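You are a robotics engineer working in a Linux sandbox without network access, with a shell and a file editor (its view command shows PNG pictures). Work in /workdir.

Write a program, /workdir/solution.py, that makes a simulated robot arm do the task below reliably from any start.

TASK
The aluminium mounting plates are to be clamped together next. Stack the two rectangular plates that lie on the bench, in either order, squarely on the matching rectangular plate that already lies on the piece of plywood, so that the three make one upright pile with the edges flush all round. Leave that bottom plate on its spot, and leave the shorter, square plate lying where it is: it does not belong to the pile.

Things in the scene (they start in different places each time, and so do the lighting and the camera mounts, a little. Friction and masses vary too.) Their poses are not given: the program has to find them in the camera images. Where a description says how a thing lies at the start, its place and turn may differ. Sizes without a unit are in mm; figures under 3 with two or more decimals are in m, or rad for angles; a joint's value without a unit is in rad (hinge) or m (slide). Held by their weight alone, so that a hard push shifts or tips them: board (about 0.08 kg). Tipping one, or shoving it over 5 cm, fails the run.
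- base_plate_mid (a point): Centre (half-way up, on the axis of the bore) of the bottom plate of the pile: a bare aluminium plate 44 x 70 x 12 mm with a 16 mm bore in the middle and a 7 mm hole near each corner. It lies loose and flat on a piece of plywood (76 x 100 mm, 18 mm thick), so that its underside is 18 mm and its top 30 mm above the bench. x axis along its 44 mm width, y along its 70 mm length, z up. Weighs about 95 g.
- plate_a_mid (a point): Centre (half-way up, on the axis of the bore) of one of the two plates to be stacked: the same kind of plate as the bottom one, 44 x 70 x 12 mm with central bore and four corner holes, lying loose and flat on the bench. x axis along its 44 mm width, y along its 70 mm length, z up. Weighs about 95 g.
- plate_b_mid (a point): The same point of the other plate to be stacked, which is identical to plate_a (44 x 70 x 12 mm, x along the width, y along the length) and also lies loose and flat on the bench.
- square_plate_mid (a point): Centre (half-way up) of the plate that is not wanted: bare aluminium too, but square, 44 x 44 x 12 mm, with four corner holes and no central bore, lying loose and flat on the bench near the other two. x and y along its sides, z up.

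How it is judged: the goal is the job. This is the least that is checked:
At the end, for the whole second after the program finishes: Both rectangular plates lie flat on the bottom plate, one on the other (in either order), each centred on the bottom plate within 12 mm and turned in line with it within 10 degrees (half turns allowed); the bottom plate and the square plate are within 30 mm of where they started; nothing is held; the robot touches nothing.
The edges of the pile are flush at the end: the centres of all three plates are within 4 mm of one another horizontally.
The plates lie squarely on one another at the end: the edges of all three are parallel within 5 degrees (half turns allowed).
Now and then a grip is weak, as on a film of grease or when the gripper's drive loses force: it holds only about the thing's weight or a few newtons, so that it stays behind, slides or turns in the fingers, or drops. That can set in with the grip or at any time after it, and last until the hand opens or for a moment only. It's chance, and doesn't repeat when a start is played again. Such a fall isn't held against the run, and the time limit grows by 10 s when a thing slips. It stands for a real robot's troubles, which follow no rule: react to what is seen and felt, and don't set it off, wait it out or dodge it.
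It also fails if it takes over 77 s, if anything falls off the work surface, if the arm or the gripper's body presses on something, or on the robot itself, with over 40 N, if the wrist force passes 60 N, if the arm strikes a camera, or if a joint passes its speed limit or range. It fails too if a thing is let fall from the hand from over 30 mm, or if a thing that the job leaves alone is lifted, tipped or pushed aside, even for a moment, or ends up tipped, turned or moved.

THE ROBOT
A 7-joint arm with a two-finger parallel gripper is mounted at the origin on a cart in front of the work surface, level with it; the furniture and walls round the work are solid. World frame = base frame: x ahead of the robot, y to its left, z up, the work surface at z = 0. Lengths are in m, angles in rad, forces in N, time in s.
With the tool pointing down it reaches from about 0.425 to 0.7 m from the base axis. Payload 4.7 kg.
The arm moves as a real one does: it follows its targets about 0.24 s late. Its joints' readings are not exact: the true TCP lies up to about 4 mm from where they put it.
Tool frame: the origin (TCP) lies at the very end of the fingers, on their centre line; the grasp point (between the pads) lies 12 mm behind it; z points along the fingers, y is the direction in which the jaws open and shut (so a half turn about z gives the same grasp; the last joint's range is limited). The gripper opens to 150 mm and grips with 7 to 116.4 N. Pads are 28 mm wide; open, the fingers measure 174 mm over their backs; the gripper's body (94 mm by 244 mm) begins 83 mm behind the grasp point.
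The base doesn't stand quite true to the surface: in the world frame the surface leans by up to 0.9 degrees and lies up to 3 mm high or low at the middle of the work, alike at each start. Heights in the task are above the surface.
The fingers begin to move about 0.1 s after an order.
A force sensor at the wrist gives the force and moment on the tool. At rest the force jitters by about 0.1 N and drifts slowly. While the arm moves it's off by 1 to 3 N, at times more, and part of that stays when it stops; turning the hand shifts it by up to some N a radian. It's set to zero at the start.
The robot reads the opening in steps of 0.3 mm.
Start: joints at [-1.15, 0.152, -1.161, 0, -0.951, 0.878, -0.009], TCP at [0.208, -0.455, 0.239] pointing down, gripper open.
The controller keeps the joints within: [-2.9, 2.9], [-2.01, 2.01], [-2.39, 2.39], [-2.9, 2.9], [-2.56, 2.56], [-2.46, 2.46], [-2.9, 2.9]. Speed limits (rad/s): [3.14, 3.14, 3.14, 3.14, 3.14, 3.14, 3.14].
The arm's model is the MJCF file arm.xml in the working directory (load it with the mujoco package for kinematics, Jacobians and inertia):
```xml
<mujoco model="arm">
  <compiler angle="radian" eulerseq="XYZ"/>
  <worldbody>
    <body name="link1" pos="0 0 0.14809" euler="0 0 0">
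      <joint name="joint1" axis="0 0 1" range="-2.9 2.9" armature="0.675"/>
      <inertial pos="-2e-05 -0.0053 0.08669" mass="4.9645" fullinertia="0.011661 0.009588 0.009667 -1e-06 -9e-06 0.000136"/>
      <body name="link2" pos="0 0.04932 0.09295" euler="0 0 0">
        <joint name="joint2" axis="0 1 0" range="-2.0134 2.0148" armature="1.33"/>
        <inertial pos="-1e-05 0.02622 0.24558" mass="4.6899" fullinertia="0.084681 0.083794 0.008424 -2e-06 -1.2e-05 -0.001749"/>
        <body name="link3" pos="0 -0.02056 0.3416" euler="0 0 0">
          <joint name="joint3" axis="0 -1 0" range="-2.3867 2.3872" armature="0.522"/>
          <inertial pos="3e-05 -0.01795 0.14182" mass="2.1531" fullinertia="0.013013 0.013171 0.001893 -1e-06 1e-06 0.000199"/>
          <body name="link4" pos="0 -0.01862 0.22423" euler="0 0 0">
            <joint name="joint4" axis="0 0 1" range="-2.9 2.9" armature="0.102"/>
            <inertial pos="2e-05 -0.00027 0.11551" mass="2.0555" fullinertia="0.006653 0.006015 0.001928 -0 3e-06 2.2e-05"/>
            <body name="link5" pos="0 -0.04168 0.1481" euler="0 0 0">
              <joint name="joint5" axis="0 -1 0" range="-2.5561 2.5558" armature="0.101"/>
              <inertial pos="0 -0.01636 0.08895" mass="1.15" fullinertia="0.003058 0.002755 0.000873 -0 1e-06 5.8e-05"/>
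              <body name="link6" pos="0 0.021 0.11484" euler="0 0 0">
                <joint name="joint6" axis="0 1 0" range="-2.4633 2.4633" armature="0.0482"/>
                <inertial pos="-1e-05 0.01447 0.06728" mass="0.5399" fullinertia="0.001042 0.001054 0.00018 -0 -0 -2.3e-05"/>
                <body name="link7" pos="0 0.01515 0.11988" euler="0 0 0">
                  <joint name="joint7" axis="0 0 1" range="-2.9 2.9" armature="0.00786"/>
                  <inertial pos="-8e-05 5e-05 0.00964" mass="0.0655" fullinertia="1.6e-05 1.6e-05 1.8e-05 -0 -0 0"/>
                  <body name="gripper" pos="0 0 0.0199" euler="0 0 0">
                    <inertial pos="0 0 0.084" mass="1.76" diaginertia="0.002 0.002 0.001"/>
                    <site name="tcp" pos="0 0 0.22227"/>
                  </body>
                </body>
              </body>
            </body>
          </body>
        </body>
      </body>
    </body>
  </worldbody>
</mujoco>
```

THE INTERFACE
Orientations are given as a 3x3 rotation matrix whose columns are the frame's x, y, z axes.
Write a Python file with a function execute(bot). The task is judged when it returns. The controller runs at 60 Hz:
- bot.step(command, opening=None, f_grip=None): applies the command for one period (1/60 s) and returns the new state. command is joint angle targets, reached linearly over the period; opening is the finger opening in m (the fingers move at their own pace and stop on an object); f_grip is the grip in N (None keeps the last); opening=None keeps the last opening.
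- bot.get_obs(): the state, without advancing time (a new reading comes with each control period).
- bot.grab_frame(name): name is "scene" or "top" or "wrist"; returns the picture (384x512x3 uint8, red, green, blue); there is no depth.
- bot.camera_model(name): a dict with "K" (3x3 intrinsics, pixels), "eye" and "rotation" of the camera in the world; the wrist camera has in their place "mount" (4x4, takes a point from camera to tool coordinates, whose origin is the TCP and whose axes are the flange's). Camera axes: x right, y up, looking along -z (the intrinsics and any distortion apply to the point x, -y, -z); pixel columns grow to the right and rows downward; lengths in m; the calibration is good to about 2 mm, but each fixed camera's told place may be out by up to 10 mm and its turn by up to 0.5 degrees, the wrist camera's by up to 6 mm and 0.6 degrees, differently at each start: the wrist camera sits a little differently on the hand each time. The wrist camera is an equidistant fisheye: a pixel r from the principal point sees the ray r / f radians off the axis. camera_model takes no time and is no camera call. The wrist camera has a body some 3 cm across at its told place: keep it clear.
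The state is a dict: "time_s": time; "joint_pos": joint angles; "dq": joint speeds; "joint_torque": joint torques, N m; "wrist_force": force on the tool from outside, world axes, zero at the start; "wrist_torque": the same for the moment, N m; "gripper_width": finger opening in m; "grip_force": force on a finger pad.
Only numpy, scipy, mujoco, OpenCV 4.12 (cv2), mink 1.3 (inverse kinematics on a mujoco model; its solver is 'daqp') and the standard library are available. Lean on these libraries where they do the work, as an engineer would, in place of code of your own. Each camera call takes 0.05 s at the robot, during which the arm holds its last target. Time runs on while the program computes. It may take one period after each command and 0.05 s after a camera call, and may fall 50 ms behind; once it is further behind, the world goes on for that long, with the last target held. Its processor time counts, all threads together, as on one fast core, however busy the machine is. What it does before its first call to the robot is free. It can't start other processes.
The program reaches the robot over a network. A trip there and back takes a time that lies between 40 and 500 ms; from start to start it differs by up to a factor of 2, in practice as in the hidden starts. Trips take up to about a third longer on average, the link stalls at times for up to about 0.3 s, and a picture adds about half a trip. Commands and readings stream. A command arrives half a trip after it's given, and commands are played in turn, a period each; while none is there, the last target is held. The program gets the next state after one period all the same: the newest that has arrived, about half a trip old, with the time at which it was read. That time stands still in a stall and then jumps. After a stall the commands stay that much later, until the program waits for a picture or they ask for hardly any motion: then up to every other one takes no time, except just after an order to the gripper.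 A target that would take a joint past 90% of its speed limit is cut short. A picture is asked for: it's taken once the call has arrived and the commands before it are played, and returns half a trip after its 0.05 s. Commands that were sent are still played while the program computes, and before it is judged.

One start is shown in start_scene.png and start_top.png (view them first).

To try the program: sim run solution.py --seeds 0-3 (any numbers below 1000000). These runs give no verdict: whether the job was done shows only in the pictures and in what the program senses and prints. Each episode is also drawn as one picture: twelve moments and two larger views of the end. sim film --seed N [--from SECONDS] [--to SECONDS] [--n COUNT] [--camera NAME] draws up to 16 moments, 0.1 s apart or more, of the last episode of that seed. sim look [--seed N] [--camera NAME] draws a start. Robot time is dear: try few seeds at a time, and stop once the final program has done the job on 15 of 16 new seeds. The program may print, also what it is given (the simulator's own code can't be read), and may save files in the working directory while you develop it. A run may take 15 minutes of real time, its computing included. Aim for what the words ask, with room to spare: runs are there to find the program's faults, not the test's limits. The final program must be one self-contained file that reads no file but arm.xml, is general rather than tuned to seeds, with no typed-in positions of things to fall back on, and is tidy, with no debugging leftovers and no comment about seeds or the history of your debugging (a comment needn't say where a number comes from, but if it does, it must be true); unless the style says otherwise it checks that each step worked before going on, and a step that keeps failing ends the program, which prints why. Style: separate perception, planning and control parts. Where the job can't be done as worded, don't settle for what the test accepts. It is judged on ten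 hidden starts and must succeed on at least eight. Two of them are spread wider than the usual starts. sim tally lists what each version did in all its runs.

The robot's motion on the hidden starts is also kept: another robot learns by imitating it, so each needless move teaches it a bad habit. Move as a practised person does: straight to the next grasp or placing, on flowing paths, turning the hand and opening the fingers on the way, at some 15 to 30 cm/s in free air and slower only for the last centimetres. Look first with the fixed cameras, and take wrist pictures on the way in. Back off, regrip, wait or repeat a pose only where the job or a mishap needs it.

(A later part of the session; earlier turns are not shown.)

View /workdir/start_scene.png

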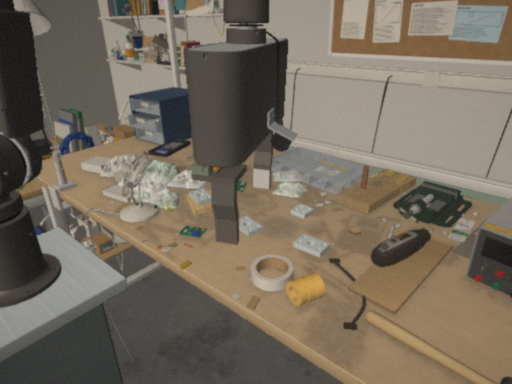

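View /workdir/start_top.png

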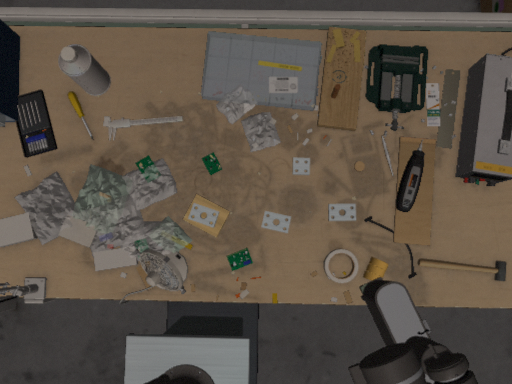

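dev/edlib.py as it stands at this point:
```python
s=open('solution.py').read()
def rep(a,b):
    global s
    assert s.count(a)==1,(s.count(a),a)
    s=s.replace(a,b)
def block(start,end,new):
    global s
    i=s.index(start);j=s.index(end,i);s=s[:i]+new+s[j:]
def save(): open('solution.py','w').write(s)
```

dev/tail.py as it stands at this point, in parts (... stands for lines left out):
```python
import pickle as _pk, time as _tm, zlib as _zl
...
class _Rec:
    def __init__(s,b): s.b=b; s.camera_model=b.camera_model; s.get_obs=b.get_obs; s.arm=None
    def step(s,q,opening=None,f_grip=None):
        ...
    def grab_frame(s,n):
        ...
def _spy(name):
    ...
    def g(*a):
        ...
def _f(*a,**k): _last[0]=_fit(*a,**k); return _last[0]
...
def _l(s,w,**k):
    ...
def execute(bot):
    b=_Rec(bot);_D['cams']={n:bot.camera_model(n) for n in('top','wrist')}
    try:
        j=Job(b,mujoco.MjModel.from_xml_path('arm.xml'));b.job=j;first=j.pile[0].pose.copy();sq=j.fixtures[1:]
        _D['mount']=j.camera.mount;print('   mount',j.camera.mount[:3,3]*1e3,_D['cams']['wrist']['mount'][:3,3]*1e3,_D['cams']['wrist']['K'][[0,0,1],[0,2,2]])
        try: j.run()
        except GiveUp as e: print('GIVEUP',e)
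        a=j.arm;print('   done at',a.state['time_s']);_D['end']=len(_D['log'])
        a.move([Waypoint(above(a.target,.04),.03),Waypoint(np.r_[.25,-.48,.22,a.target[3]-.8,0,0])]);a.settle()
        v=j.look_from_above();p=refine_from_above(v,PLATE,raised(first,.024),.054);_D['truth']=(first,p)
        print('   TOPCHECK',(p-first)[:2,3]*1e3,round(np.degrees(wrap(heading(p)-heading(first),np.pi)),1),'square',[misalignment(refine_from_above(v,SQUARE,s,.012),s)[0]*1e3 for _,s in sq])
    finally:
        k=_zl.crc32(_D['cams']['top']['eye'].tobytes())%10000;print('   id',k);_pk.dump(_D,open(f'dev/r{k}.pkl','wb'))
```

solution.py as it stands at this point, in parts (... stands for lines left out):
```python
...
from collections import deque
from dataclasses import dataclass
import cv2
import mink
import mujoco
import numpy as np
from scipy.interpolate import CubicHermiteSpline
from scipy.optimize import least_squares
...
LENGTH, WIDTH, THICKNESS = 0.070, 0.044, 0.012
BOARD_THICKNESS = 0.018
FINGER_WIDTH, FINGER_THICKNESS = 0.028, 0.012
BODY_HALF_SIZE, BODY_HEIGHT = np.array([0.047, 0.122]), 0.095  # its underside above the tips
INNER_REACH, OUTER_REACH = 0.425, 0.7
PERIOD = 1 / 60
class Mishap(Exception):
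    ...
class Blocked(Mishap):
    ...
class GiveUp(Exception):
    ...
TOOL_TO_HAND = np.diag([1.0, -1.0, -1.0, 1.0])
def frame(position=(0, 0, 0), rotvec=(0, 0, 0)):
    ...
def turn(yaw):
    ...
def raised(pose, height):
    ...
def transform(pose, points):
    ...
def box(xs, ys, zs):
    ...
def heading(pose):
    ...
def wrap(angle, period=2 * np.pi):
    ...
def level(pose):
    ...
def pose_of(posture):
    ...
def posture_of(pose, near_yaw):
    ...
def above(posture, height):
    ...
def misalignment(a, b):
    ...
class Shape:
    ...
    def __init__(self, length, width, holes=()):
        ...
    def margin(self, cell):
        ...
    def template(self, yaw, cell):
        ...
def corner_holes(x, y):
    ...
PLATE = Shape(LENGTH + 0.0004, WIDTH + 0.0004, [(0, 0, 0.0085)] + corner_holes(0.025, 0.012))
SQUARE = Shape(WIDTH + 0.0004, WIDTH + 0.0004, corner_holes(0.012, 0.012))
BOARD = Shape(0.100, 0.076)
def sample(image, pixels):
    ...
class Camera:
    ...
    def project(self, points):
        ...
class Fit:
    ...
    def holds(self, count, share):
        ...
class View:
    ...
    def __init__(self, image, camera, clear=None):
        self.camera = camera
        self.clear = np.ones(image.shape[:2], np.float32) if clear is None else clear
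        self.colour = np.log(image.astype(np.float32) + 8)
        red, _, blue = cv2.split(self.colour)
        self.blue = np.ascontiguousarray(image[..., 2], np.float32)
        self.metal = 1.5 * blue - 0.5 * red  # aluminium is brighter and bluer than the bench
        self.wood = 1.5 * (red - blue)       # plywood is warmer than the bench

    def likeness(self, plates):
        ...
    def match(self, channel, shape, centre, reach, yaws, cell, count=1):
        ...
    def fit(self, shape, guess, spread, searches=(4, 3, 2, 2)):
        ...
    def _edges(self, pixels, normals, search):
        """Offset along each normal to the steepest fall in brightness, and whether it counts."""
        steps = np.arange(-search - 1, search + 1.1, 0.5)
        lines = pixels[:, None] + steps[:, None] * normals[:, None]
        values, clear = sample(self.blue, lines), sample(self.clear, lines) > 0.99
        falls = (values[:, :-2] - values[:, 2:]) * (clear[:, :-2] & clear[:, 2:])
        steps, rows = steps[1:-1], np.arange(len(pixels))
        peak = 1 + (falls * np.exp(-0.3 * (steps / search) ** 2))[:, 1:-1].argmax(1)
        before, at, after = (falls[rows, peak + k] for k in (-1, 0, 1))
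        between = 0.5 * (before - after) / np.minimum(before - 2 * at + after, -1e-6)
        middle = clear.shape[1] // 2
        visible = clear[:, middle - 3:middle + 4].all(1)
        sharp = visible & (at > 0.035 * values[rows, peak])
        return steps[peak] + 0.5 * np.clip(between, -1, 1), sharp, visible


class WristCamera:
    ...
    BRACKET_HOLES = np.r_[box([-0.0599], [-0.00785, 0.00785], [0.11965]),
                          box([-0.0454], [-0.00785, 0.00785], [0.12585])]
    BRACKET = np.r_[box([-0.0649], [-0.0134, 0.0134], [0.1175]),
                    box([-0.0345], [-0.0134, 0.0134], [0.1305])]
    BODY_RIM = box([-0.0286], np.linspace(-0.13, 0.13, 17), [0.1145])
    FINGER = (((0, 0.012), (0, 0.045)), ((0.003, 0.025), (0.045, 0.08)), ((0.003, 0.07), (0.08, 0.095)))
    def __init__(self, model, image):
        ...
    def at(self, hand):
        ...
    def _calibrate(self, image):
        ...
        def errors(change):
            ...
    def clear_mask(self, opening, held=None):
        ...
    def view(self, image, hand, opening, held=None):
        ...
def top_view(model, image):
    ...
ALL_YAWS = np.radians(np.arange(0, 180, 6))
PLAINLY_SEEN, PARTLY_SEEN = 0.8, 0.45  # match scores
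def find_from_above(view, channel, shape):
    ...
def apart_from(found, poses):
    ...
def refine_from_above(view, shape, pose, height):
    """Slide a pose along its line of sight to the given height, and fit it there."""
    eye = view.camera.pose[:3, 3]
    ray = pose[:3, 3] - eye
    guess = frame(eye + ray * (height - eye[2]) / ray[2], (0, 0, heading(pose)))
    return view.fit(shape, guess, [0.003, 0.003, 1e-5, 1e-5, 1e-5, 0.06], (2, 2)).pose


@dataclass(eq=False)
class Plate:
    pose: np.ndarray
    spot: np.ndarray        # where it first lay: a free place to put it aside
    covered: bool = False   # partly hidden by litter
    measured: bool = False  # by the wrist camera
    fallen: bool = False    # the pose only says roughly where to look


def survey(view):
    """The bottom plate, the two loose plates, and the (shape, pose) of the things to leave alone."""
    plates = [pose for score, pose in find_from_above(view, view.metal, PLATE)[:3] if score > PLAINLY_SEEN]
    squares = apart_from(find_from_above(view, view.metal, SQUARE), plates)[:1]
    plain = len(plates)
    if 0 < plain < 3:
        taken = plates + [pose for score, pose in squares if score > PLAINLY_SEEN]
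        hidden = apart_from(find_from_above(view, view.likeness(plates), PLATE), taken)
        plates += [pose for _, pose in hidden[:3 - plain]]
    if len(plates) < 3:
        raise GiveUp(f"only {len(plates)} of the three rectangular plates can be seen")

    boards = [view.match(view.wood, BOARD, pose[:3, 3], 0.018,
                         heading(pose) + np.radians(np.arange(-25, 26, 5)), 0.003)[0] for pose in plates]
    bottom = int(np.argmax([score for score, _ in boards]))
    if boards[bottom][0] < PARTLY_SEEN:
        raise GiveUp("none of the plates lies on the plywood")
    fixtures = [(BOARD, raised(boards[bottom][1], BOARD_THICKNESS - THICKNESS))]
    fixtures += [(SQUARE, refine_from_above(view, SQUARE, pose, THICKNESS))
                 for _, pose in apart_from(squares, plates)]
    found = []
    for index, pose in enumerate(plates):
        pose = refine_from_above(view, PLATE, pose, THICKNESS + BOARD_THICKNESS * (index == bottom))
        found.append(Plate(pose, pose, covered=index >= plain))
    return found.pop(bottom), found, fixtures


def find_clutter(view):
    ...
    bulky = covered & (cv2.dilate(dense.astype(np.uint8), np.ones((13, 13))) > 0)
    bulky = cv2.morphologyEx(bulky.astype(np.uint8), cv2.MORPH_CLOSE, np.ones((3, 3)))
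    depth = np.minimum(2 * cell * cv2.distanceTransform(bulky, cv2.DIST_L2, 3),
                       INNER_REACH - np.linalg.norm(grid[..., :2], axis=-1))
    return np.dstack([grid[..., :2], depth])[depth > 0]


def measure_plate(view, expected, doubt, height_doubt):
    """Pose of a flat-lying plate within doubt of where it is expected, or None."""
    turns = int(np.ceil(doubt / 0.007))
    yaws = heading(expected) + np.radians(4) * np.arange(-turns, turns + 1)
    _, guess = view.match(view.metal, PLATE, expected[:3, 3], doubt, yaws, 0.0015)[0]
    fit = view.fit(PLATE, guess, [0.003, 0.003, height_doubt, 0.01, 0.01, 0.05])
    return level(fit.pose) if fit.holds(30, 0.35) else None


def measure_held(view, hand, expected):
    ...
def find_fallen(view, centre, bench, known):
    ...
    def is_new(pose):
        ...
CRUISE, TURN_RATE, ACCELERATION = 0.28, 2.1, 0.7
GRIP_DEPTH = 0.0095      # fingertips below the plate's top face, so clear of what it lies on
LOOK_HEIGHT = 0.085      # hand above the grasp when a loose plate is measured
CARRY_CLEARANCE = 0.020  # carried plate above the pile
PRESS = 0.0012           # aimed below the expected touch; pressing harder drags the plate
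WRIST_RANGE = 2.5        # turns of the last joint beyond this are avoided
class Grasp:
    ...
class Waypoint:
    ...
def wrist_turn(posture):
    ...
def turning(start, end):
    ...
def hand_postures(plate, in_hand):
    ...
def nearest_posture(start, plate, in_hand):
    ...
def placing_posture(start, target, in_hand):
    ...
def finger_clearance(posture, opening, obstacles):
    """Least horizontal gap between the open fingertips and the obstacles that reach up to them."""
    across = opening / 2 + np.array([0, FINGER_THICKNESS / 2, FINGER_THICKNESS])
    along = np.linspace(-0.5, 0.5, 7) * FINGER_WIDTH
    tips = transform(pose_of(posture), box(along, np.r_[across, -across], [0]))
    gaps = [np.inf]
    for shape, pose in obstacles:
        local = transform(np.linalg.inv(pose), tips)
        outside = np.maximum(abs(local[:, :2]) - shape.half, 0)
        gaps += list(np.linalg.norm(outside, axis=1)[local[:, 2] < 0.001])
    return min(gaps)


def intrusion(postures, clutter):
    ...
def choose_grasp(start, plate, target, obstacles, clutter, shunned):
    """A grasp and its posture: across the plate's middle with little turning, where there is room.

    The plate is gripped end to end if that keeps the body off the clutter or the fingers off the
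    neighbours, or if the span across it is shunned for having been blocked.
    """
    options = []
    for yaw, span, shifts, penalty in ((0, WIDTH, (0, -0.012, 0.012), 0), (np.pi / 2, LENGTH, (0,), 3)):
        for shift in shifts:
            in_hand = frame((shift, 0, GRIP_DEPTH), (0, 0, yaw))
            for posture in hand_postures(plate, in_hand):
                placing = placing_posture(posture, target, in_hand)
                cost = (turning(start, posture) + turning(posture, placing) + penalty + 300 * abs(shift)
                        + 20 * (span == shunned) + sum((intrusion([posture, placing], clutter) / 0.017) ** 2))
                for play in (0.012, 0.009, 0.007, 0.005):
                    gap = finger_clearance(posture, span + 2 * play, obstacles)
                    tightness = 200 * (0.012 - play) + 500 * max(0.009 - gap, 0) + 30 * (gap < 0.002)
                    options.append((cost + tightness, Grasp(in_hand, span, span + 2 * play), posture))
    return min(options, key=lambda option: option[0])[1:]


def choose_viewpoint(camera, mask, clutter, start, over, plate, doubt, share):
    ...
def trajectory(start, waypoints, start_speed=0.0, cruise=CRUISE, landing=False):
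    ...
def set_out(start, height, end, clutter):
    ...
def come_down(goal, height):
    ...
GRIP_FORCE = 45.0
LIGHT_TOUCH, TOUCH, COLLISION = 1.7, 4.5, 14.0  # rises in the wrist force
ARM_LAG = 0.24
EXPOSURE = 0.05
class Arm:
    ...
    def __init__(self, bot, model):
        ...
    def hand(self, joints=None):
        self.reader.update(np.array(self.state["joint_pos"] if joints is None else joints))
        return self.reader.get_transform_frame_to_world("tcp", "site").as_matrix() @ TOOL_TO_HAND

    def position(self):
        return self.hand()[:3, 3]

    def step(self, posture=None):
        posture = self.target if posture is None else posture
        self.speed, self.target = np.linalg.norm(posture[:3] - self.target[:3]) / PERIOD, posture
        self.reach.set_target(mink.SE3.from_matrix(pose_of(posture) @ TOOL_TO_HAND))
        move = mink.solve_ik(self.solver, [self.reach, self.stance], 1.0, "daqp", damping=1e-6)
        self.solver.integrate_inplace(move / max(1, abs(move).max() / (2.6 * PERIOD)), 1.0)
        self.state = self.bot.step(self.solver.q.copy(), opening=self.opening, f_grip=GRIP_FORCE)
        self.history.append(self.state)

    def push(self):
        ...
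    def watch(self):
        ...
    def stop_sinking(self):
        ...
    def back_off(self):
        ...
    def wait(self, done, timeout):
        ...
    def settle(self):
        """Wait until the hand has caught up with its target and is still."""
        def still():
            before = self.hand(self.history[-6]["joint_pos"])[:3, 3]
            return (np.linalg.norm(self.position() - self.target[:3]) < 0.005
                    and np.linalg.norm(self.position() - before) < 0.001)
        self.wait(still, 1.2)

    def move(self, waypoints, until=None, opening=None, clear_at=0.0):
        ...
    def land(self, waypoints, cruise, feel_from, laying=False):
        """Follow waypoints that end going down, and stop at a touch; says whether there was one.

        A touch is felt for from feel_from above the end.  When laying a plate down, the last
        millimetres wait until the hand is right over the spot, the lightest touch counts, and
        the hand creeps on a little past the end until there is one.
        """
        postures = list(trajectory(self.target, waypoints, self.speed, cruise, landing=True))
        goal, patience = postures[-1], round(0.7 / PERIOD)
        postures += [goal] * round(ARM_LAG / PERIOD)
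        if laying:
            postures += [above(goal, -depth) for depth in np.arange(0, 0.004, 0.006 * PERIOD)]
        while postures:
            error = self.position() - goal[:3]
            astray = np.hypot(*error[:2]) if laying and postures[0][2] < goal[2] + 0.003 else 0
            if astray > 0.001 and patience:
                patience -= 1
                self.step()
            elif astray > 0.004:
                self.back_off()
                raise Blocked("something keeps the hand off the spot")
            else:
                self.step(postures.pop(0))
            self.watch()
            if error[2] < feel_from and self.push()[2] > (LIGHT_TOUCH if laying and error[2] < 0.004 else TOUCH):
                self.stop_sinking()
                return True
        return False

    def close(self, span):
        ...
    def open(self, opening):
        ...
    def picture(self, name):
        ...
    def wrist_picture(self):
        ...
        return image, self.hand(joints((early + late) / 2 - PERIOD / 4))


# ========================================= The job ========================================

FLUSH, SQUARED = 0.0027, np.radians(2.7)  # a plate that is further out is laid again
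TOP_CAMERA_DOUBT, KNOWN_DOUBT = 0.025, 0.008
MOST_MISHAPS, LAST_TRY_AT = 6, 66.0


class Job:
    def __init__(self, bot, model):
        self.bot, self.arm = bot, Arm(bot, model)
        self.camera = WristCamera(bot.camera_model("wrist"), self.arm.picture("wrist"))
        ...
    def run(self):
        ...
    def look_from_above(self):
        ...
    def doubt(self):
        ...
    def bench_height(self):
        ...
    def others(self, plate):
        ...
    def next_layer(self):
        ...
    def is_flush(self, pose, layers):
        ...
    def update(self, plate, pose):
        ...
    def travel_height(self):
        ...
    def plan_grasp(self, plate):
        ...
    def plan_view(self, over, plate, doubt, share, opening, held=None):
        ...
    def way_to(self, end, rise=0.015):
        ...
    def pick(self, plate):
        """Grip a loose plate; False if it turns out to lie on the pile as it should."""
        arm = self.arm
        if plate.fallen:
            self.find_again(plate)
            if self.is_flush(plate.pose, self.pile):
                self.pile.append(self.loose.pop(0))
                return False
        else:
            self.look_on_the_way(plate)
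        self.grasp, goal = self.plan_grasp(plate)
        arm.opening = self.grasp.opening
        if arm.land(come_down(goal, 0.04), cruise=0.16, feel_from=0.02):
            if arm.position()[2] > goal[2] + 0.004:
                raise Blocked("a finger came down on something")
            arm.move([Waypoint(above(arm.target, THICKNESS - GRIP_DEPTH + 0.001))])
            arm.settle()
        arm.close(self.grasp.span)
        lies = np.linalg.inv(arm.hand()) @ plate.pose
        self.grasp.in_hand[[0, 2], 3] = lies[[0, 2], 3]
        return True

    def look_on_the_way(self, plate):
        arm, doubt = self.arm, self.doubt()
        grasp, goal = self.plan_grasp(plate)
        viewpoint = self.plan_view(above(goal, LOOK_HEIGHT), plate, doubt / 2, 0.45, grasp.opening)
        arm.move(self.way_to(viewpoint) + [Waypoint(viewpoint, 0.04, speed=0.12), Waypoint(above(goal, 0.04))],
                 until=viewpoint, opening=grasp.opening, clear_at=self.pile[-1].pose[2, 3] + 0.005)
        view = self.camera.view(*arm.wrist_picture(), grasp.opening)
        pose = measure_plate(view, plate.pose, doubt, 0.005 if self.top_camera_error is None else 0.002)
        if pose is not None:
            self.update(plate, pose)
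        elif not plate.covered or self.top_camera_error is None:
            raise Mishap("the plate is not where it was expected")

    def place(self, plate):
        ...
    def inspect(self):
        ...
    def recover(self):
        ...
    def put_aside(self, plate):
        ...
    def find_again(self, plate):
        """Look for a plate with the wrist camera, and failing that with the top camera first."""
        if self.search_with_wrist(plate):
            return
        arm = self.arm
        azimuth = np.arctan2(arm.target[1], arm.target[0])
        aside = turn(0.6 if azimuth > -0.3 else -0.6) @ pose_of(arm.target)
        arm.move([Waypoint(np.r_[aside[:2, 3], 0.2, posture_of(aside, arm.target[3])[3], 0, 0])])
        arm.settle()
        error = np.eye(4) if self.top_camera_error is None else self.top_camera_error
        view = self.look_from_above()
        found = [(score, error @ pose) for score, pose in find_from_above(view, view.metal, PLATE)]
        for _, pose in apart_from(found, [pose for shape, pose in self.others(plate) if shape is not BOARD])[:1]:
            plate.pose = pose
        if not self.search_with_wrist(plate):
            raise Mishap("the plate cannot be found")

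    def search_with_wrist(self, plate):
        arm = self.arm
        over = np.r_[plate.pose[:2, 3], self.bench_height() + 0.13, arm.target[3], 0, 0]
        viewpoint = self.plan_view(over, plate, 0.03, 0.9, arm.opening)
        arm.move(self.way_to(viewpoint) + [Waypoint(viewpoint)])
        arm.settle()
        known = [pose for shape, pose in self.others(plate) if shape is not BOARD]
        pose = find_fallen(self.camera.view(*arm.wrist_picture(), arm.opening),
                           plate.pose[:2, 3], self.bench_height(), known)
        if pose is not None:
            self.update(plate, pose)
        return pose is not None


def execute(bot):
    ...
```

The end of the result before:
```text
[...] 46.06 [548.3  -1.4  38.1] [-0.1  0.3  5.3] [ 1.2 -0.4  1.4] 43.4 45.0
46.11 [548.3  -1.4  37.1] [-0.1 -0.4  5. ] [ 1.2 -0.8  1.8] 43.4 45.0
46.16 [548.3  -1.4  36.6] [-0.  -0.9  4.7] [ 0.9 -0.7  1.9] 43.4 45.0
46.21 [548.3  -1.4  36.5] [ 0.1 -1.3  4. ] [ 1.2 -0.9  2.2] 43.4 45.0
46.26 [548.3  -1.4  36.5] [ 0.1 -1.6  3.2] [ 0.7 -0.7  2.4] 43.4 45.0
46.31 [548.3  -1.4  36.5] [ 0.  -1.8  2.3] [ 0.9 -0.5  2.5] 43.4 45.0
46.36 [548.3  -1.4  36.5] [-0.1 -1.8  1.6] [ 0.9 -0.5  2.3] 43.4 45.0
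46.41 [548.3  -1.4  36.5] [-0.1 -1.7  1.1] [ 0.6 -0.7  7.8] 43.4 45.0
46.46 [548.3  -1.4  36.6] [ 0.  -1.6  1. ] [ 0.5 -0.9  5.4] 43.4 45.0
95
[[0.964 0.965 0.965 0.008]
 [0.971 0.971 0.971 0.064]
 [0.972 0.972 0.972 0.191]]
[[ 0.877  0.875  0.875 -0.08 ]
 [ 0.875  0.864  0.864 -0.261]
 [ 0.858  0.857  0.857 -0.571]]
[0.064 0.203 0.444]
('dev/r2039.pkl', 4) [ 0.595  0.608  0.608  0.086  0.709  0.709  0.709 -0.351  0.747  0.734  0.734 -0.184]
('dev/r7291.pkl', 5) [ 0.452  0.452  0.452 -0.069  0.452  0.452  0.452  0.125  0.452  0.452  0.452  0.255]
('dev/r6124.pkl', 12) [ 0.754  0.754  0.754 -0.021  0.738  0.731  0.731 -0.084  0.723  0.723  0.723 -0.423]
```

```bash
cd /workdir; cat > dev/ed8.py <<'E'
from edlib import *
rep('''        self.blue = np.ascontiguousarray(image[..., 2], np.float32)
        self.metal = 1.5 * blue - 0.5 * red  # aluminium is brighter and bluer than the bench
        self.wood = 1.5 * (red - blue)       # plywood is warmer than the bench
''','''        self.metal = 1.5 * blue - 0.5 * red  # aluminium is brighter and bluer than the bench
        self.wood = 1.5 * (red - blue)       # plywood is warmer than the bench
        self.shine = image @ np.float32([-0.25, 0, 1])  # like metal, but linear, for exact edges
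''')
rep("sample(self.blue, lines)","sample(self.shine, lines)")
rep("at > 0.035 * values","at > 0.04 * values")
rep("def measure_plate(view, expected, doubt, height_doubt):","def measure_plate(view, expected, doubt, height_doubt, shape=PLATE):")
rep("view.match(view.metal, PLATE, expected[:3, 3]","view.match(view.metal, shape, expected[:3, 3]")
rep("fit = view.fit(PLATE, guess, [0.003, 0.003, height_doubt","fit = view.fit(shape, guess, [0.003, 0.003, height_doubt")
rep("    for yaw, span, shifts, penalty in ((0, WIDTH, (0, -0.012, 0.012), 0), (np.pi / 2, LENGTH, (0,), 3)):",
    "    for yaw, span, shifts, penalty in ((0, WIDTH, (0, -0.01, 0.01, -0.02, 0.02), 0),\n                                       (np.pi / 2, LENGTH, (0, -0.009, 0.009), 3)):")
rep("300 * abs(shift)","400 * abs(shift)")
rep('''    def step(self, posture=None):''','''    def drift(self):
        """How far the hand has moved over the last few readings."""
        return self.position() - self.hand(self.history[-7]["joint_pos"])[:3, 3]

    def step(self, posture=None):''')
block("        def still():","    def move(",'''        self.wait(lambda: np.linalg.norm(self.position() - self.target[:3]) < 0.005
                  and np.linalg.norm(self.drift()) < 0.0012, 1.2)

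''')
rep('''            astray = np.hypot(*error[:2]) if laying and postures[0][2] < goal[2] + 0.003 else 0
''','''            last_bit = laying and postures[0][2] < goal[2] + 0.003
            astray = np.linalg.norm((error + self.drift())[:2]) if last_bit else 0
''')
rep("round(0.7 / PERIOD)","round(1.0 / PERIOD)")
rep('''                raise Blocked("a finger came down''','''                arm.back_off()
                raise Blocked("a finger came down''')
rep("MOST_MISHAPS, LAST_TRY_AT = 6, 66.0","MOST_MISHAPS, LAST_TRY_AT = 8, 70.0")
block("        known = [pose for shape, pose in self.others(plate) if shape is not BOARD]\n        pose = find_fallen","        if pose is not None:\n            self.update(plate, pose)\n        return",'''        view = self.camera.view(*arm.wrist_picture(), arm.opening)
        for shape, place in self.others(plate):  # the fall may have nudged what lies on the bench
            if place[2, 3] < self.bench_height() + BOARD_THICKNESS and misalignment(place, plate.pose)[0] < 0.13:
                seen = measure_plate(view, place, 0.015, 0.001, shape)
                place[:] = place if seen is None else seen
        pose = find_fallen(view, plate.pose[:2, 3], self.bench_height(), self.other_plates(plate))
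''')
rep("apart_from(found, [pose for shape, pose in self.others(plate) if shape is not BOARD])[:1]","apart_from(found, self.other_plates(plate))[:1]")
save()
E
PYTHONPATH=dev python dev/ed8.py; sed -n 1,60p solution.py | tail -5; grep -n "fixtures\|others(" solution.py
```

```text
    return frame(rotvec=(0, 0, yaw))


def raised(pose, height):
    return frame((0, 0, height)) @ pose
388:    fixtures = [(BOARD, raised(boards[bottom][1], BOARD_THICKNESS - THICKNESS))]
389:    fixtures += [(SQUARE, refine_from_above(view, SQUARE, pose, THICKNESS))
395:    return found.pop(bottom), found, fixtures
797:        bottom, loose, self.fixtures = survey(view)
837:    def others(self, plate):
838:        return self.fixtures + [(PLATE, other.pose) for other in self.pile + self.loose if other is not plate]
854:            self.fixtures = [(shape, error @ place) for shape, place in self.fixtures]
863:        return choose_grasp(self.arm.target, plate.pose, self.next_layer(), self.others(plate),
1014:        for shape, place in self.others(plate):  # the fall may have nudged what lies on the bench
```

```bash
cd /workdir; cat > dev/ed9.py <<'E'
from edlib import *
import edlib
block("@dataclass(eq=False)\nclass Plate:","def survey",'''@dataclass(eq=False)
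class Thing:
    shape: Shape
    pose: np.ndarray
    covered: bool = False   # partly hidden by litter
    measured: bool = False  # by the wrist camera
    fallen: bool = False    # the pose only says roughly where to look

    def __post_init__(self):
        self.spot = self.pose  # where it first lay: a free place to put it aside


''')
rep("and the (shape, pose) of the things to leave alone.","and the things to leave alone.")
rep("fixtures = [(BOARD, raised(","fixtures = [Thing(BOARD, raised(")
rep("fixtures += [(SQUARE, refine","fixtures += [Thing(SQUARE, refine")
rep("Plate(pose, pose, covered=","Thing(PLATE, pose, covered=")
rep('''    for shape, pose in obstacles:
        local = transform(np.linalg.inv(pose), tips)
        outside = np.maximum(abs(local[:, :2]) - shape.half, 0)''','''    for obstacle in obstacles:
        local = transform(np.linalg.inv(obstacle.pose), tips)
        outside = np.maximum(abs(local[:, :2]) - obstacle.shape.half, 0)''')
rep("        return self.fixtures + [(PLATE, other.pose) for other in self.pile + self.loose if other is not plate]\n",
'''        return [thing for thing in self.fixtures + self.pile + self.loose if thing is not plate]

    def other_plates(self, plate):
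        return [thing.pose for thing in self.others(plate) if thing.shape is not BOARD]
''')
rep('''            self.fixtures = [(shape, error @ place) for shape, place in self.fixtures]
            for other in self.pile + self.loose:
                other.pose, other.spot = error @ other.pose, error @ other.spot
''','''            for thing in self.fixtures + self.pile + self.loose:
                thing.pose, thing.spot = error @ thing.pose, error @ thing.spot
''')
block("        for shape, place in self.others(plate):","        pose = find_fallen",'''        for thing in self.others(plate):  # the fall may have nudged its neighbours on the bench
            if thing.shape is not BOARD and thing not in self.pile and not thing.fallen:
                pose = measure_plate(view, thing.pose, 0.015, 0.001, thing.shape)
                if pose is not None:
                    self.update(thing, pose)
''')
save()
E
PYTHONPATH=dev python dev/ed9.py; sed -i 's/for _,s in sq\]/for s in sq]/; s/sq=j.fixtures\[1:\]/sq=[t.pose for t in j.fixtures[1:]]/' dev/tail.py; sed -n 1,600p solution.py
```

```text
"""Stack the two loose mounting plates flush on the plate that lies on the plywood.

The top camera finds the plates.  The wrist camera measures each one on the way in and,
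just before it is set down, measures it in the fingers and the pile in the same picture,
so that the errors of the camera's mount and of the joint readings cancel.

A plate's frame lies in the middle of its top face, x along its length, z up.  The hand's
frame is the tool frame turned half round its x axis, so that its z points up as well.
A posture is the hand's pose as (x, y, z, yaw, tilt about world x, tilt about world y).
"""
from collections import deque
from dataclasses import dataclass

import cv2
import mink
import mujoco
import numpy as np
from scipy.interpolate import CubicHermiteSpline
from scipy.optimize import least_squares

cv2.setNumThreads(1)

LENGTH, WIDTH, THICKNESS = 0.070, 0.044, 0.012
BOARD_THICKNESS = 0.018
FINGER_WIDTH, FINGER_THICKNESS = 0.028, 0.012
BODY_HALF_SIZE, BODY_HEIGHT = np.array([0.047, 0.122]), 0.095  # its underside above the tips
INNER_REACH, OUTER_REACH = 0.425, 0.7
PERIOD = 1 / 60


class Mishap(Exception):
    """A step went wrong in a way that another try may mend."""


class Blocked(Mishap):
    """Something stood in the hand's way."""


class GiveUp(Exception):
    """The job cannot be finished."""


# ======================================== Geometry ========================================

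TOOL_TO_HAND = np.diag([1.0, -1.0, -1.0, 1.0])


def frame(position=(0, 0, 0), rotvec=(0, 0, 0)):
    pose = np.eye(4)
    pose[:3, :3] = cv2.Rodrigues(np.array(rotvec, float))[0]
    pose[:3, 3] = position
    return pose


def turn(yaw):
    return frame(rotvec=(0, 0, yaw))


def raised(pose, height):
    return frame((0, 0, height)) @ pose


def transform(pose, points):
    return points @ pose[:3, :3].T + pose[:3, 3]


def box(xs, ys, zs):
    return np.array([(x, y, z) for x in xs for y in ys for z in zs])


def heading(pose):
    return np.arctan2(pose[1, 0], pose[0, 0])


def wrap(angle, period=2 * np.pi):
    return (angle + period / 2) % period - period / 2


def level(pose):
    return frame(pose[:3, 3], (0, 0, heading(pose)))


def pose_of(posture):
    return frame(posture[:3], (*posture[4:], 0)) @ turn(posture[3])


def posture_of(pose, near_yaw):
    axis = np.cross([0, 0, 1], pose[:3, 2])
    tilt = axis / np.sinc(np.arccos(min(pose[2, 2], 1.0)) / np.pi)
    yaw = heading(frame(rotvec=-tilt) @ pose)
    return np.r_[pose[:3, 3], near_yaw + wrap(yaw - near_yaw), tilt[:2]]


def above(posture, height):
    return posture + [0, 0, height, 0, 0, 0]


def misalignment(a, b):
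    """Horizontal distance and angle between two plates, half turns allowed."""
    return np.linalg.norm(a[:2, 3] - b[:2, 3]), abs(wrap(heading(a) - heading(b), np.pi))


# ======================================= Perception =======================================

class Shape:
    """The edges of a top face: points, with normals that point away from the material."""

    def __init__(self, length, width, holes=()):
        self.half = np.array([length, width]) / 2
        points, normals = [], []
        for across, along in ((0, 1), (1, 0)):
            reach = self.half[along] - 0.002
            for step in np.linspace(-reach, reach, int(reach / 0.001)):
                for normal in (np.eye(3)[across], -np.eye(3)[across]):
                    points.append(normal * self.half[across] + np.eye(3)[along] * step)
                    normals.append(normal)
        for x, y, radius in holes:
            for angle in np.linspace(0, 2 * np.pi, round(radius / 0.0003), endpoint=False):
                outward = np.array([np.cos(angle), np.sin(angle), 0])
                points.append([x, y, 0] + radius * outward)
                normals.append(-outward)
        self.points, self.normals = np.array(points), np.array(normals)

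    def margin(self, cell):
        return int(np.hypot(*self.half) / cell) + 2

    def template(self, yaw, cell):
        """The brightness gradients that the shape shows on a horizontal grid."""
        margin = self.margin(cell)
        spots = transform(turn(yaw), self.points)[:, :2] / cell + margin
        slopes = -transform(turn(yaw), self.normals)[:, :2] / len(spots)
        grid = np.zeros((2 * margin + 1, 2 * margin + 1, 2), np.float32)
        for corner in np.ndindex(2, 2):
            index = spots.astype(int) + corner
            share = np.prod(1 - abs(spots - index), axis=1)
            np.add.at(grid, tuple(index.T), slopes * share[:, None])
        return grid


def corner_holes(x, y):
    return [(a * x, b * y, 0.004) for a in (-1, 1) for b in (-1, 1)]


# Sizes as measured in wrist pictures, where outlines and holes look slightly enlarged.
PLATE = Shape(LENGTH + 0.0004, WIDTH + 0.0004, [(0, 0, 0.0085)] + corner_holes(0.025, 0.012))
SQUARE = Shape(WIDTH + 0.0004, WIDTH + 0.0004, corner_holes(0.012, 0.012))
BOARD = Shape(0.100, 0.076)


def sample(image, pixels):
    return cv2.remap(image, pixels.astype(np.float32), None, cv2.INTER_LINEAR)


@dataclass
class Camera:
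    intrinsics: np.ndarray
    pose: np.ndarray
    fisheye: bool = False

    def project(self, points):
        rays = (points - self.pose[:3, 3]) @ self.pose[:3, :3] * (1, -1, -1)
        radius = np.hypot(rays[..., 0], rays[..., 1]) + 1e-12
        scale = np.arctan2(radius, rays[..., 2]) / radius if self.fisheye else 1 / rays[..., 2]
        focal, centre = np.diag(self.intrinsics)[:2], self.intrinsics[:2, 2]
        return rays[..., :2] * scale[..., None] * focal + centre


@dataclass
class Fit:
    pose: np.ndarray
    agreeing: int  # edge points found where the pose puts them
    visible: int   # edge points that the hand does not hide

    def holds(self, count, share):
        return self.agreeing >= max(count, share * self.visible)


class View:
    """One picture, with its camera and a mask of the pixels that the hand leaves clear."""

    def __init__(self, image, camera, clear=None):
        self.camera = camera
        self.clear = np.ones(image.shape[:2], np.float32) if clear is None else clear
        self.colour = np.log(image.astype(np.float32) + 8)
        red, _, blue = cv2.split(self.colour)
        self.metal = 1.5 * blue - 0.5 * red  # aluminium is brighter and bluer than the bench
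        self.wood = 1.5 * (red - blue)       # plywood is warmer than the bench
        self.shine = image @ np.float32([-0.25, 0, 1])  # like metal, but linear, for exact edges

    def likeness(self, plates):
        """How near each pixel's colour is to that of the given plates, from 0 to 1."""
        colour = cv2.GaussianBlur(self.colour, (0, 0), 0.5)
        bare = box([-0.017, 0.017], [-0.004, 0, 0.004], [0])
        pixels = self.camera.project(np.array([transform(plate, bare) for plate in plates]))
        change = colour - np.median(sample(colour, pixels), axis=(0, 1))
        shade = change.mean(2)
        tint = np.linalg.norm(change - shade[..., None], axis=2)
        return np.exp(-(tint / 0.07) ** 2 - (shade / 0.3) ** 2)

    def match(self, channel, shape, centre, reach, yaws, cell, count=1):
        """The best (score, pose) pairs for a level shape near centre, by edge directions."""
        margin = shape.margin(cell)
        steps = [int(r / cell) + margin for r in np.broadcast_to(reach, 2)]
        xs, ys = (c + cell * np.arange(-n, n + 1) for c, n in zip(centre, steps))
        grid = np.stack(np.broadcast_arrays(xs[:, None], ys, centre[2]), axis=-1)
        pixels = self.camera.project(grid)
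        slopes = np.stack(np.gradient(cv2.GaussianBlur(sample(channel, pixels), (0, 0), 0.6)), -1)
        strength = np.sqrt((slopes ** 2).sum(-1) + 0.04 ** 2)
        slopes *= ((sample(self.clear, pixels) > 0.99) / strength)[..., None]
        scores = np.array([cv2.matchTemplate(slopes, shape.template(yaw, cell), cv2.TM_CCORR)
                           for yaw in yaws])
        best, grid, found = scores.max(0), grid[margin:-margin, margin:-margin], []
        for _ in range(count):
            i, j = np.unravel_index(best.argmax(), best.shape)
            found.append((best[i, j], frame(grid[i, j], (0, 0, yaws[scores[:, i, j].argmax()]))))
            best[np.linalg.norm(grid - grid[i, j], axis=-1) < 0.03] = -1
        return found

    def fit(self, shape, guess, spread, searches=(4, 3, 2, 2)):
        """Pull a shape's edges onto the picture's, by robust Gauss-Newton steps.

        spread is the guess's uncertainty along and about its own axes, searches the search
        radius in pixels of each round.  A seventh unknown takes up the edges' common bloom.
        """
        prior = np.diag(np.r_[spread, 0.3] ** -2.0)
        state = np.zeros(7)
        for search in searches:
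            pose = guess @ frame(state[:3], state[3:6])
            points = transform(pose, shape.points)
            pixels = self.camera.project(points)
            motion = np.stack([self.camera.project(points + 1e-5 * axis) - pixels
                               for axis in pose[:3, :3].T], axis=-1) / 1e-5
            tangents = np.einsum("nij,nj->ni", motion, np.cross([0, 0, 1], shape.normals))
            normals = tangents[:, ::-1] * (-1, 1) / np.linalg.norm(tangents, axis=1)[:, None]
            offsets, sharp, visible = self._edges(pixels, normals, search)
            shift = np.einsum("ni,nij->nj", normals, motion)
            jacobian = np.c_[shift, np.cross(shape.points, shift), np.ones(len(shift))]
            errors, step = offsets - state[6], np.zeros(7)
            for scale in search * np.array([0.5, 0.25, 0.2]):
                weights = sharp / (1 + ((errors - jacobian @ step) / scale) ** 2) ** 2 / 0.4 ** 2
                step = np.linalg.solve(jacobian.T @ (jacobian * weights[:, None]) + prior,
                                       jacobian.T @ (weights * errors) - prior @ state)
            state += step
        agreeing = sharp & (abs(errors - jacobian @ step) < 0.8)
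        return Fit(guess @ frame(state[:3], state[3:6]), agreeing.sum(), visible.sum())

    def _edges(self, pixels, normals, search):
        """Offset along each normal to the steepest fall in brightness, and whether it counts."""
        steps = np.arange(-search - 1, search + 1.1, 0.5)
        lines = pixels[:, None] + steps[:, None] * normals[:, None]
        values, clear = sample(self.shine, lines), sample(self.clear, lines) > 0.99
        falls = (values[:, :-2] - values[:, 2:]) * (clear[:, :-2] & clear[:, 2:])
        steps, rows = steps[1:-1], np.arange(len(pixels))
        peak = 1 + (falls * np.exp(-0.3 * (steps / search) ** 2))[:, 1:-1].argmax(1)
        before, at, after = (falls[rows, peak + k] for k in (-1, 0, 1))
        between = 0.5 * (before - after) / np.minimum(before - 2 * at + after, -1e-6)
        middle = clear.shape[1] // 2
        visible = clear[:, middle - 3:middle + 4].all(1)
        sharp = visible & (at > 0.04 * values[rows, peak])
        return steps[peak] + 0.5 * np.clip(between, -1, 1), sharp, visible


class WristCamera:
    """The wrist camera's place on the hand, and what the hand hides from it."""

    # Parts of the hand in the hand's frame, surveyed from wrist pictures.
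    BRACKET_HOLES = np.r_[box([-0.0599], [-0.00785, 0.00785], [0.11965]),
                          box([-0.0454], [-0.00785, 0.00785], [0.12585])]
    BRACKET = np.r_[box([-0.0649], [-0.0134, 0.0134], [0.1175]),
                    box([-0.0345], [-0.0134, 0.0134], [0.1305])]
    BODY_RIM = box([-0.0286], np.linspace(-0.13, 0.13, 17), [0.1145])
    FINGER = (((0, 0.012), (0, 0.045)), ((0.003, 0.025), (0.045, 0.08)), ((0.003, 0.07), (0.08, 0.095)))

    def __init__(self, model, image):
        self.intrinsics, self.size = np.array(model["K"]), image.shape[:2]
        self.mount = TOOL_TO_HAND @ np.array(model["mount"])
        self._calibrate(image)

    def at(self, hand):
        return Camera(self.intrinsics, hand @ self.mount, fisheye=True)

    def _calibrate(self, image):
        """Correct the told mount by the four dark holes in the bracket below the camera."""
        grey = image.astype(np.float32).mean(2)
        shade = np.log(grey + 10)
        dark = cv2.GaussianBlur(shade, (0, 0), 4) - cv2.GaussianBlur(shade, (0, 0), 2)
        expected = self.at(np.eye(4)).project(self.BRACKET_HOLES)
        shifts = box(range(-48, 49, 2), range(-48, 49, 2), [0])[:, None, :2]
        scores = sample(cv2.dilate(dark, np.ones((7, 7))), expected + shifts).min(1)
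        holes = []
        for u, v in np.rint(expected + shifts[scores.argmax()]).astype(int):
            du, dv = cv2.minMaxLoc(dark[v - 7:v + 8, u - 7:u + 8])[3]
            u, v = u + du - 7, v + dv - 7
            patch = grey[v - 6:v + 7, u - 6:u + 7]
            depth = (np.median(patch) - patch) / (np.median(patch) - patch.min() + 1e-6)
            blob = cv2.moments(np.clip(depth - 0.25, 1e-9, 0.4))
            holes.append((u - 6 + blob["m10"] / blob["m00"], v - 6 + blob["m01"] / blob["m00"]))

        def errors(change):
            camera = Camera(self.intrinsics, self.mount @ frame(change[:3], change[3:]), True)
            return np.r_[(camera.project(self.BRACKET_HOLES) - holes).ravel() / 0.3,
                         change[:3] / 0.004, change[3:] / 0.004]

        result = least_squares(errors, np.zeros(6), x_scale=0.001)
        if abs(result.fun[:8]).max() < 5:
            self.mount = self.mount @ frame(result.x[:3], result.x[3:])
        else:
            print("The bracket's holes were not found: the told camera mount is used.")

    def clear_mask(self, opening, held=None):
        """1 where the camera sees past bracket, body, fingers and the held plate, else 0."""
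        project = self.at(np.eye(4)).project
        solids = [self.BRACKET]
        for side in (-1, 1):
            for across, heights in self.FINGER:
                solids.append(box([-0.015, 0.015], side * (opening / 2 + np.array(across)), heights))
        if held is not None:
            solids.append(transform(held, box([-0.037, 0.037], [-0.023, 0.023], [-THICKNESS, 0])))
        outlines = [cv2.convexHull(np.rint(project(solid)).astype(np.int32)) for solid in solids]
        rim = project(self.BODY_RIM)
        outlines.append(np.rint(np.r_[rim, rim[[-1, 0]] + (0, self.size[0])]).astype(np.int32))
        mask = np.ones(self.size, np.float32)
        for outline in outlines:
            cv2.fillPoly(mask, [outline], 0)
        return cv2.erode(mask, np.ones((3, 3)))

    def view(self, image, hand, opening, held=None):
        return View(image, self.at(hand), self.clear_mask(opening, held))


def top_view(model, image):
    pose = frame(model["eye"])
    pose[:3, :3] = model["rotation"]
    return View(image, Camera(np.array(model["K"]), pose))


ALL_YAWS = np.radians(np.arange(0, 180, 6))
PLAINLY_SEEN, PARTLY_SEEN = 0.8, 0.45  # match scores


def find_from_above(view, channel, shape):
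    """Likely places of a shape in and about the arm's reach, best first, as (score, pose)."""
    yaws = ALL_YAWS[:15] if shape is SQUARE else ALL_YAWS
    found = view.match(channel, shape, (0.53, 0, THICKNESS), (0.23, 0.55), yaws, 0.003, count=10)
    return [(score, pose) for score, pose in found if score > PARTLY_SEEN
            and INNER_REACH - 0.06 < np.linalg.norm(pose[:2, 3]) < OUTER_REACH + 0.08]


def apart_from(found, poses):
    return [(score, pose) for score, pose in found
            if all(misalignment(pose, other)[0] > WIDTH for other in poses)]


def refine_from_above(view, shape, pose, height):
    """Slide a pose along its line of sight to the given height, and fit it there."""
    eye = view.camera.pose[:3, 3]
    ray = pose[:3, 3] - eye
    guess = frame(eye + ray * (height - eye[2]) / ray[2], (0, 0, heading(pose)))
    return view.fit(shape, guess, [0.003, 0.003, 1e-5, 1e-5, 1e-5, 0.06], (2, 2)).pose


@dataclass(eq=False)
class Thing:
    shape: Shape
    pose: np.ndarray
    covered: bool = False   # partly hidden by litter
    measured: bool = False  # by the wrist camera
    fallen: bool = False    # the pose only says roughly where to look

    def __post_init__(self):
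        self.spot = self.pose  # where it first lay: a free place to put it aside


def survey(view):
    """The bottom plate, the two loose plates, and the things to leave alone."""
    plates = [pose for score, pose in find_from_above(view, view.metal, PLATE)[:3] if score > PLAINLY_SEEN]
    squares = apart_from(find_from_above(view, view.metal, SQUARE), plates)[:1]
    plain = len(plates)
    if 0 < plain < 3:
        taken = plates + [pose for score, pose in squares if score > PLAINLY_SEEN]
        hidden = apart_from(find_from_above(view, view.likeness(plates), PLATE), taken)
        plates += [pose for _, pose in hidden[:3 - plain]]
    if len(plates) < 3:
        raise GiveUp(f"only {len(plates)} of the three rectangular plates can be seen")

    boards = [view.match(view.wood, BOARD, pose[:3, 3], 0.018,
                         heading(pose) + np.radians(np.arange(-25, 26, 5)), 0.003)[0] for pose in plates]
    bottom = int(np.argmax([score for score, _ in boards]))
    if boards[bottom][0] < PARTLY_SEEN:
        raise GiveUp("none of the plates lies on the plywood")
    fixtures = [Thing(BOARD, raised(boards[bottom][1], BOARD_THICKNESS - THICKNESS))]
    fixtures += [Thing(SQUARE, refine_from_above(view, SQUARE, pose, THICKNESS))
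                 for _, pose in apart_from(squares, plates)]
    found = []
    for index, pose in enumerate(plates):
        pose = refine_from_above(view, PLATE, pose, THICKNESS + BOARD_THICKNESS * (index == bottom))
        found.append(Thing(PLATE, pose, covered=index >= plain))
    return found.pop(bottom), found, fixtures


def find_clutter(view):
    """Points (x, y, depth) on the bulky things between the robot and the work, which may be tall.

    The depth grows from the edge of the clutter and from the edge of the work.
    """
    cell = 0.007
    grid = np.stack(np.broadcast_arrays(np.arange(0.28, 0.7, cell)[:, None],
                                        np.arange(-0.45, 0.45, cell), BODY_HEIGHT), axis=-1)
    pixels = view.camera.project(grid)
    warmth = sample(cv2.blur(view.wood, (3, 3)), pixels)
    texture = sample(cv2.blur(abs(view.metal - cv2.blur(view.metal, (3, 3))), (5, 5)), pixels)
    covered = (warmth < np.percentile(warmth, 65) - 0.08) | (texture > 2 * np.percentile(texture, 30))
    dense = cv2.blur(covered.astype(np.float32), (15, 15)) > 0.75
    bulky = covered & (cv2.dilate(dense.astype(np.uint8), np.ones((13, 13))) > 0)
    bulky = cv2.morphologyEx(bulky.astype(np.uint8), cv2.MORPH_CLOSE, np.ones((3, 3)))
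    depth = np.minimum(2 * cell * cv2.distanceTransform(bulky, cv2.DIST_L2, 3),
                       INNER_REACH - np.linalg.norm(grid[..., :2], axis=-1))
    return np.dstack([grid[..., :2], depth])[depth > 0]


def measure_plate(view, expected, doubt, height_doubt, shape=PLATE):
    """Pose of a flat-lying plate within doubt of where it is expected, or None."""
    turns = int(np.ceil(doubt / 0.007))
    yaws = heading(expected) + np.radians(4) * np.arange(-turns, turns + 1)
    _, guess = view.match(view.metal, shape, expected[:3, 3], doubt, yaws, 0.0015)[0]
    fit = view.fit(shape, guess, [0.003, 0.003, height_doubt, 0.01, 0.01, 0.05])
    return level(fit.pose) if fit.holds(30, 0.35) else None


def measure_held(view, hand, expected):
    """Pose in the hand of the held plate, or None if it has turned or slid far."""
    firm = view.fit(PLATE, hand @ expected, [0.003, 0.003, 0.001, 0.005, 0.005, 0.01])
    slid = view.fit(PLATE, hand @ expected, [0.005, 0.003, 0.004, 0.005, 0.02, 0.01], (8, 5, 3, 2, 2))
    fit = slid if slid.agreeing > 1.1 * firm.agreeing else firm
    return level(np.linalg.inv(hand) @ fit.pose) if fit.holds(18, 0.55) else None


def find_fallen(view, centre, bench, known):
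    """Pose of a plate near centre, flat or leaning, that is none of the known ones, or None."""
    def is_new(pose):
        return all(misalignment(pose, other)[0] > 0.02 or pose[2, 3] > other[2, 3] + THICKNESS / 2
                   for other in known)

    best, best_merit = None, 0
    for height in bench + THICKNESS * np.array([1, 2.5, 4]):
        for _, guess in view.match(view.metal, PLATE, (*centre, height), 0.09, ALL_YAWS, 0.0025, 3):
            for tilt in ((0, 0), (0.3, 0), (-0.3, 0), (0, 0.3), (0, -0.3)):
                leaning = any(tilt)
                spread = [0.01, 0.01, 0.02, *[0.2 if leaning else 0.01] * 2, 0.1]
                fit = view.fit(PLATE, guess @ frame(rotvec=(*tilt, 0)), spread, (7, 5, 3, 2, 2))
                merit = fit.agreeing * (0.85 if leaning else 1)
                if fit.holds(60, 0.65) and merit > best_merit and is_new(fit.pose):
                    best, best_merit = fit.pose, merit
    return best


# ======================================== Planning ========================================

CRUISE, TURN_RATE, ACCELERATION = 0.28, 2.1, 0.7
GRIP_DEPTH = 0.0095      # fingertips below the plate's top face, so clear of what it lies on
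LOOK_HEIGHT = 0.085      # hand above the grasp when a loose plate is measured
CARRY_CLEARANCE = 0.020  # carried plate above the pile
PRESS = 0.0012           # aimed below the expected touch; pressing harder drags the plate
WRIST_RANGE = 2.5        # turns of the last joint beyond this are avoided


@dataclass
class Grasp:
    in_hand: np.ndarray  # the plate's pose in the hand
    span: float          # the plate's size between the pads
    opening: float


@dataclass
class Waypoint:
    posture: np.ndarray
    rounding: float = 0.0  # how far before and after it the corner is rounded
    speed: float = CRUISE  # not exceeded from here on


def wrist_turn(posture):
    return posture[3] - np.pi - np.arctan2(posture[1], posture[0])


def turning(start, end):
    """Cost of turning the hand from one posture to another."""
    return abs(end[3] - start[3]) + 30 * max(abs(wrist_turn(end)) - WRIST_RANGE, 0)


def hand_postures(plate, in_hand):
    """The two postures, half a turn apart, that put a held plate at the given pose."""
    untwisted = np.pi + np.arctan2(plate[1, 3], plate[0, 3])
    return [posture_of(plate @ turn(half) @ np.linalg.inv(in_hand), untwisted) for half in (0, np.pi)]


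def nearest_posture(start, plate, in_hand):
    return min(hand_postures(plate, in_hand), key=lambda posture: turning(start, posture))


def placing_posture(start, target, in_hand):
    """Of the ways to lay a held plate on target, one with little turning and the camera ahead."""
    travel = target[:2, 3] - start[:2]
    travel /= max(np.linalg.norm(travel), 0.05)
    return min(hand_postures(target, in_hand),
               key=lambda p: turning(start, p) + 2.5 * travel @ (np.cos(p[3]), np.sin(p[3])))


def finger_clearance(posture, opening, obstacles):
    """Least horizontal gap between the open fingertips and the obstacles that reach up to them."""
    across = opening / 2 + np.array([0, FINGER_THICKNESS / 2, FINGER_THICKNESS])
    along = np.linspace(-0.5, 0.5, 7) * FINGER_WIDTH
    tips = transform(pose_of(posture), box(along, np.r_[across, -across], [0]))
    gaps = [np.inf]
    for obstacle in obstacles:
        local = transform(np.linalg.inv(obstacle.pose), tips)
        outside = np.maximum(abs(local[:, :2]) - obstacle.shape.half, 0)
        gaps += list(np.linalg.norm(outside, axis=1)[local[:, 2] < 0.001])
    return min(gaps)


def intrusion(postures, clutter):
    """For each posture, how deep the gripper's body, with a margin, reaches over the clutter."""
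    postures = np.atleast_2d(postures)
    dx, dy = clutter[:, 0] - postures[:, :1], clutter[:, 1] - postures[:, 1:2]
    cos, sin = np.cos(postures[:, 3:4]), np.sin(postures[:, 3:4])
    half = BODY_HALF_SIZE + 0.015
    under = (abs(cos * dx + sin * dy) < half[0]) & (abs(cos * dy - sin * dx) < half[1])
    return (under * clutter[:, 2]).max(axis=1, initial=0)


def choose_grasp(start, plate, target, obstacles, clutter, shunned):
    """A grasp and its posture: across the plate's middle with little turning, where there is room.

    The plate is gripped end to end if that keeps the body off the clutter or the fingers off the
    neighbours, or if the span across it is shunned for having been blocked.
    """
    options = []
    for yaw, span, shifts, penalty in ((0, WIDTH, (0, -0.01, 0.01, -0.02, 0.02), 0),
                                       (np.pi / 2, LENGTH, (0, -0.009, 0.009), 3)):
        for shift in shifts:
            in_hand = frame((shift, 0, GRIP_DEPTH), (0, 0, yaw))
            for posture in hand_postures(plate, in_hand):
                placing = placing_posture(posture, target, in_hand)
                cost = (turning(start, posture) + turning(posture, placing) + penalty + 400 * abs(shift)
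                        + 20 * (span == shunned) + sum((intrusion([posture, placing], clutter) / 0.017) ** 2))
                for play in (0.012, 0.009, 0.007, 0.005):
                    gap = finger_clearance(posture, span + 2 * play, obstacles)
                    tightness = 200 * (0.012 - play) + 500 * max(0.009 - gap, 0) + 30 * (gap < 0.002)
                    options.append((cost + tightness, Grasp(in_hand, span, span + 2 * play), posture))
    return min(options, key=lambda option: option[0])[1:]


def choose_viewpoint(camera, mask, clutter, start, over, plate, doubt, share):
    """The posture, level with over and least out of the way, that shows a share of the plate."""
    offsets = box(np.linspace(-0.1, 0.1, 21), np.linspace(-0.1, 0.1, 21), [0])
    postures = over + np.pad(offsets, ((0, 0), (0, 3)))
    errors = doubt * np.array([(1, 0, 0), (-1, 0, 0), (0, 1, 0), (0, -1, 0)])
    points = transform(plate, PLATE.points[::5] + errors[:, None])
    pixels = camera.at(pose_of(over)).project(points.reshape(-1, 3) - offsets[:, None])
    shown = sample(mask, pixels).reshape(len(offsets), len(errors), -1).mean(2).min(1)
    way = (np.linalg.norm(postures[:, :3] - start[:3], axis=1)
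           + np.linalg.norm(postures[:, :3] - plate[:3, 3], axis=1) + 0.15 * np.linalg.norm(offsets, axis=1))
    cost = way - 0.02 * shown + np.maximum(share - shown, 0) + 100 * intrusion(postures, clutter) ** 2
    return postures[cost.argmin()]


def trajectory(start, waypoints, start_speed=0.0, cruise=CRUISE, landing=False):
    """Postures, one per period, along the waypoints with rounded corners; ends at rest."""
    weights = np.r_[1, 1, 1, [CRUISE / TURN_RATE] * 3]
    corners = np.array([start] + [w.posture for w in waypoints]) * weights
    legs = np.linalg.norm(np.diff(corners, axis=0), axis=1) + 1e-9
    u = np.linspace(0, 1, 21)[:, None]
    points, marks = [corners[:1]], []
    for i, waypoint in enumerate(waypoints[:-1], 1):
        room = 0.5 * legs[i] if i < len(waypoints) - 1 else 0.7 * legs[i]
        entry = corners[i] + (corners[i - 1] - corners[i]) * min(waypoint.rounding / legs[i - 1], 0.5)
        leave = corners[i] + (corners[i + 1] - corners[i]) * min(waypoint.rounding, room) / legs[i]
        points.append((1 - u) ** 2 * entry + 2 * u * (1 - u) * corners[i] + u ** 2 * leave)
        marks.append((21 * i - 10, waypoint.speed))
    points = np.vstack(points + [corners[-1:]])
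    along = np.r_[0, np.cumsum(np.linalg.norm(np.diff(points, axis=0), axis=1) + 1e-9)]
    distance, step = np.linspace(0, along[-1], int(along[-1] / 0.001) + 5, retstep=True)
    path = np.array([np.interp(distance, along, column) for column in points.T]).T

    bend = np.linalg.norm(np.gradient(np.gradient(path[:, :3], step, axis=0), step, axis=0), axis=1)
    limit = np.minimum(cruise, np.sqrt(1.5 * ACCELERATION / (bend + 1e-6)))
    for index, speed in marks:
        limit = np.minimum(limit, speed + 3 * np.maximum(along[index] - distance, 0))
    if landing:
        limit = np.minimum(limit, 0.02 + 3.5 * (distance[-1] - distance))
    limit[[0, -1]] = start_speed, 0
    gain = 2 * ACCELERATION * distance
    squared = np.minimum(np.minimum.accumulate(limit ** 2 - gain) + gain,
                         np.minimum.accumulate((limit ** 2 + gain)[::-1])[::-1] - gain)
    speed = np.sqrt(np.maximum(squared, 1e-8))
    times = np.r_[0, np.cumsum(2 * step / (speed[1:] + speed[:-1]))]
    ticks = np.arange(PERIOD, times[-1] + PERIOD, PERIOD)
    return np.array([np.interp(ticks, times, column) for column in path.T]).T / weights
```

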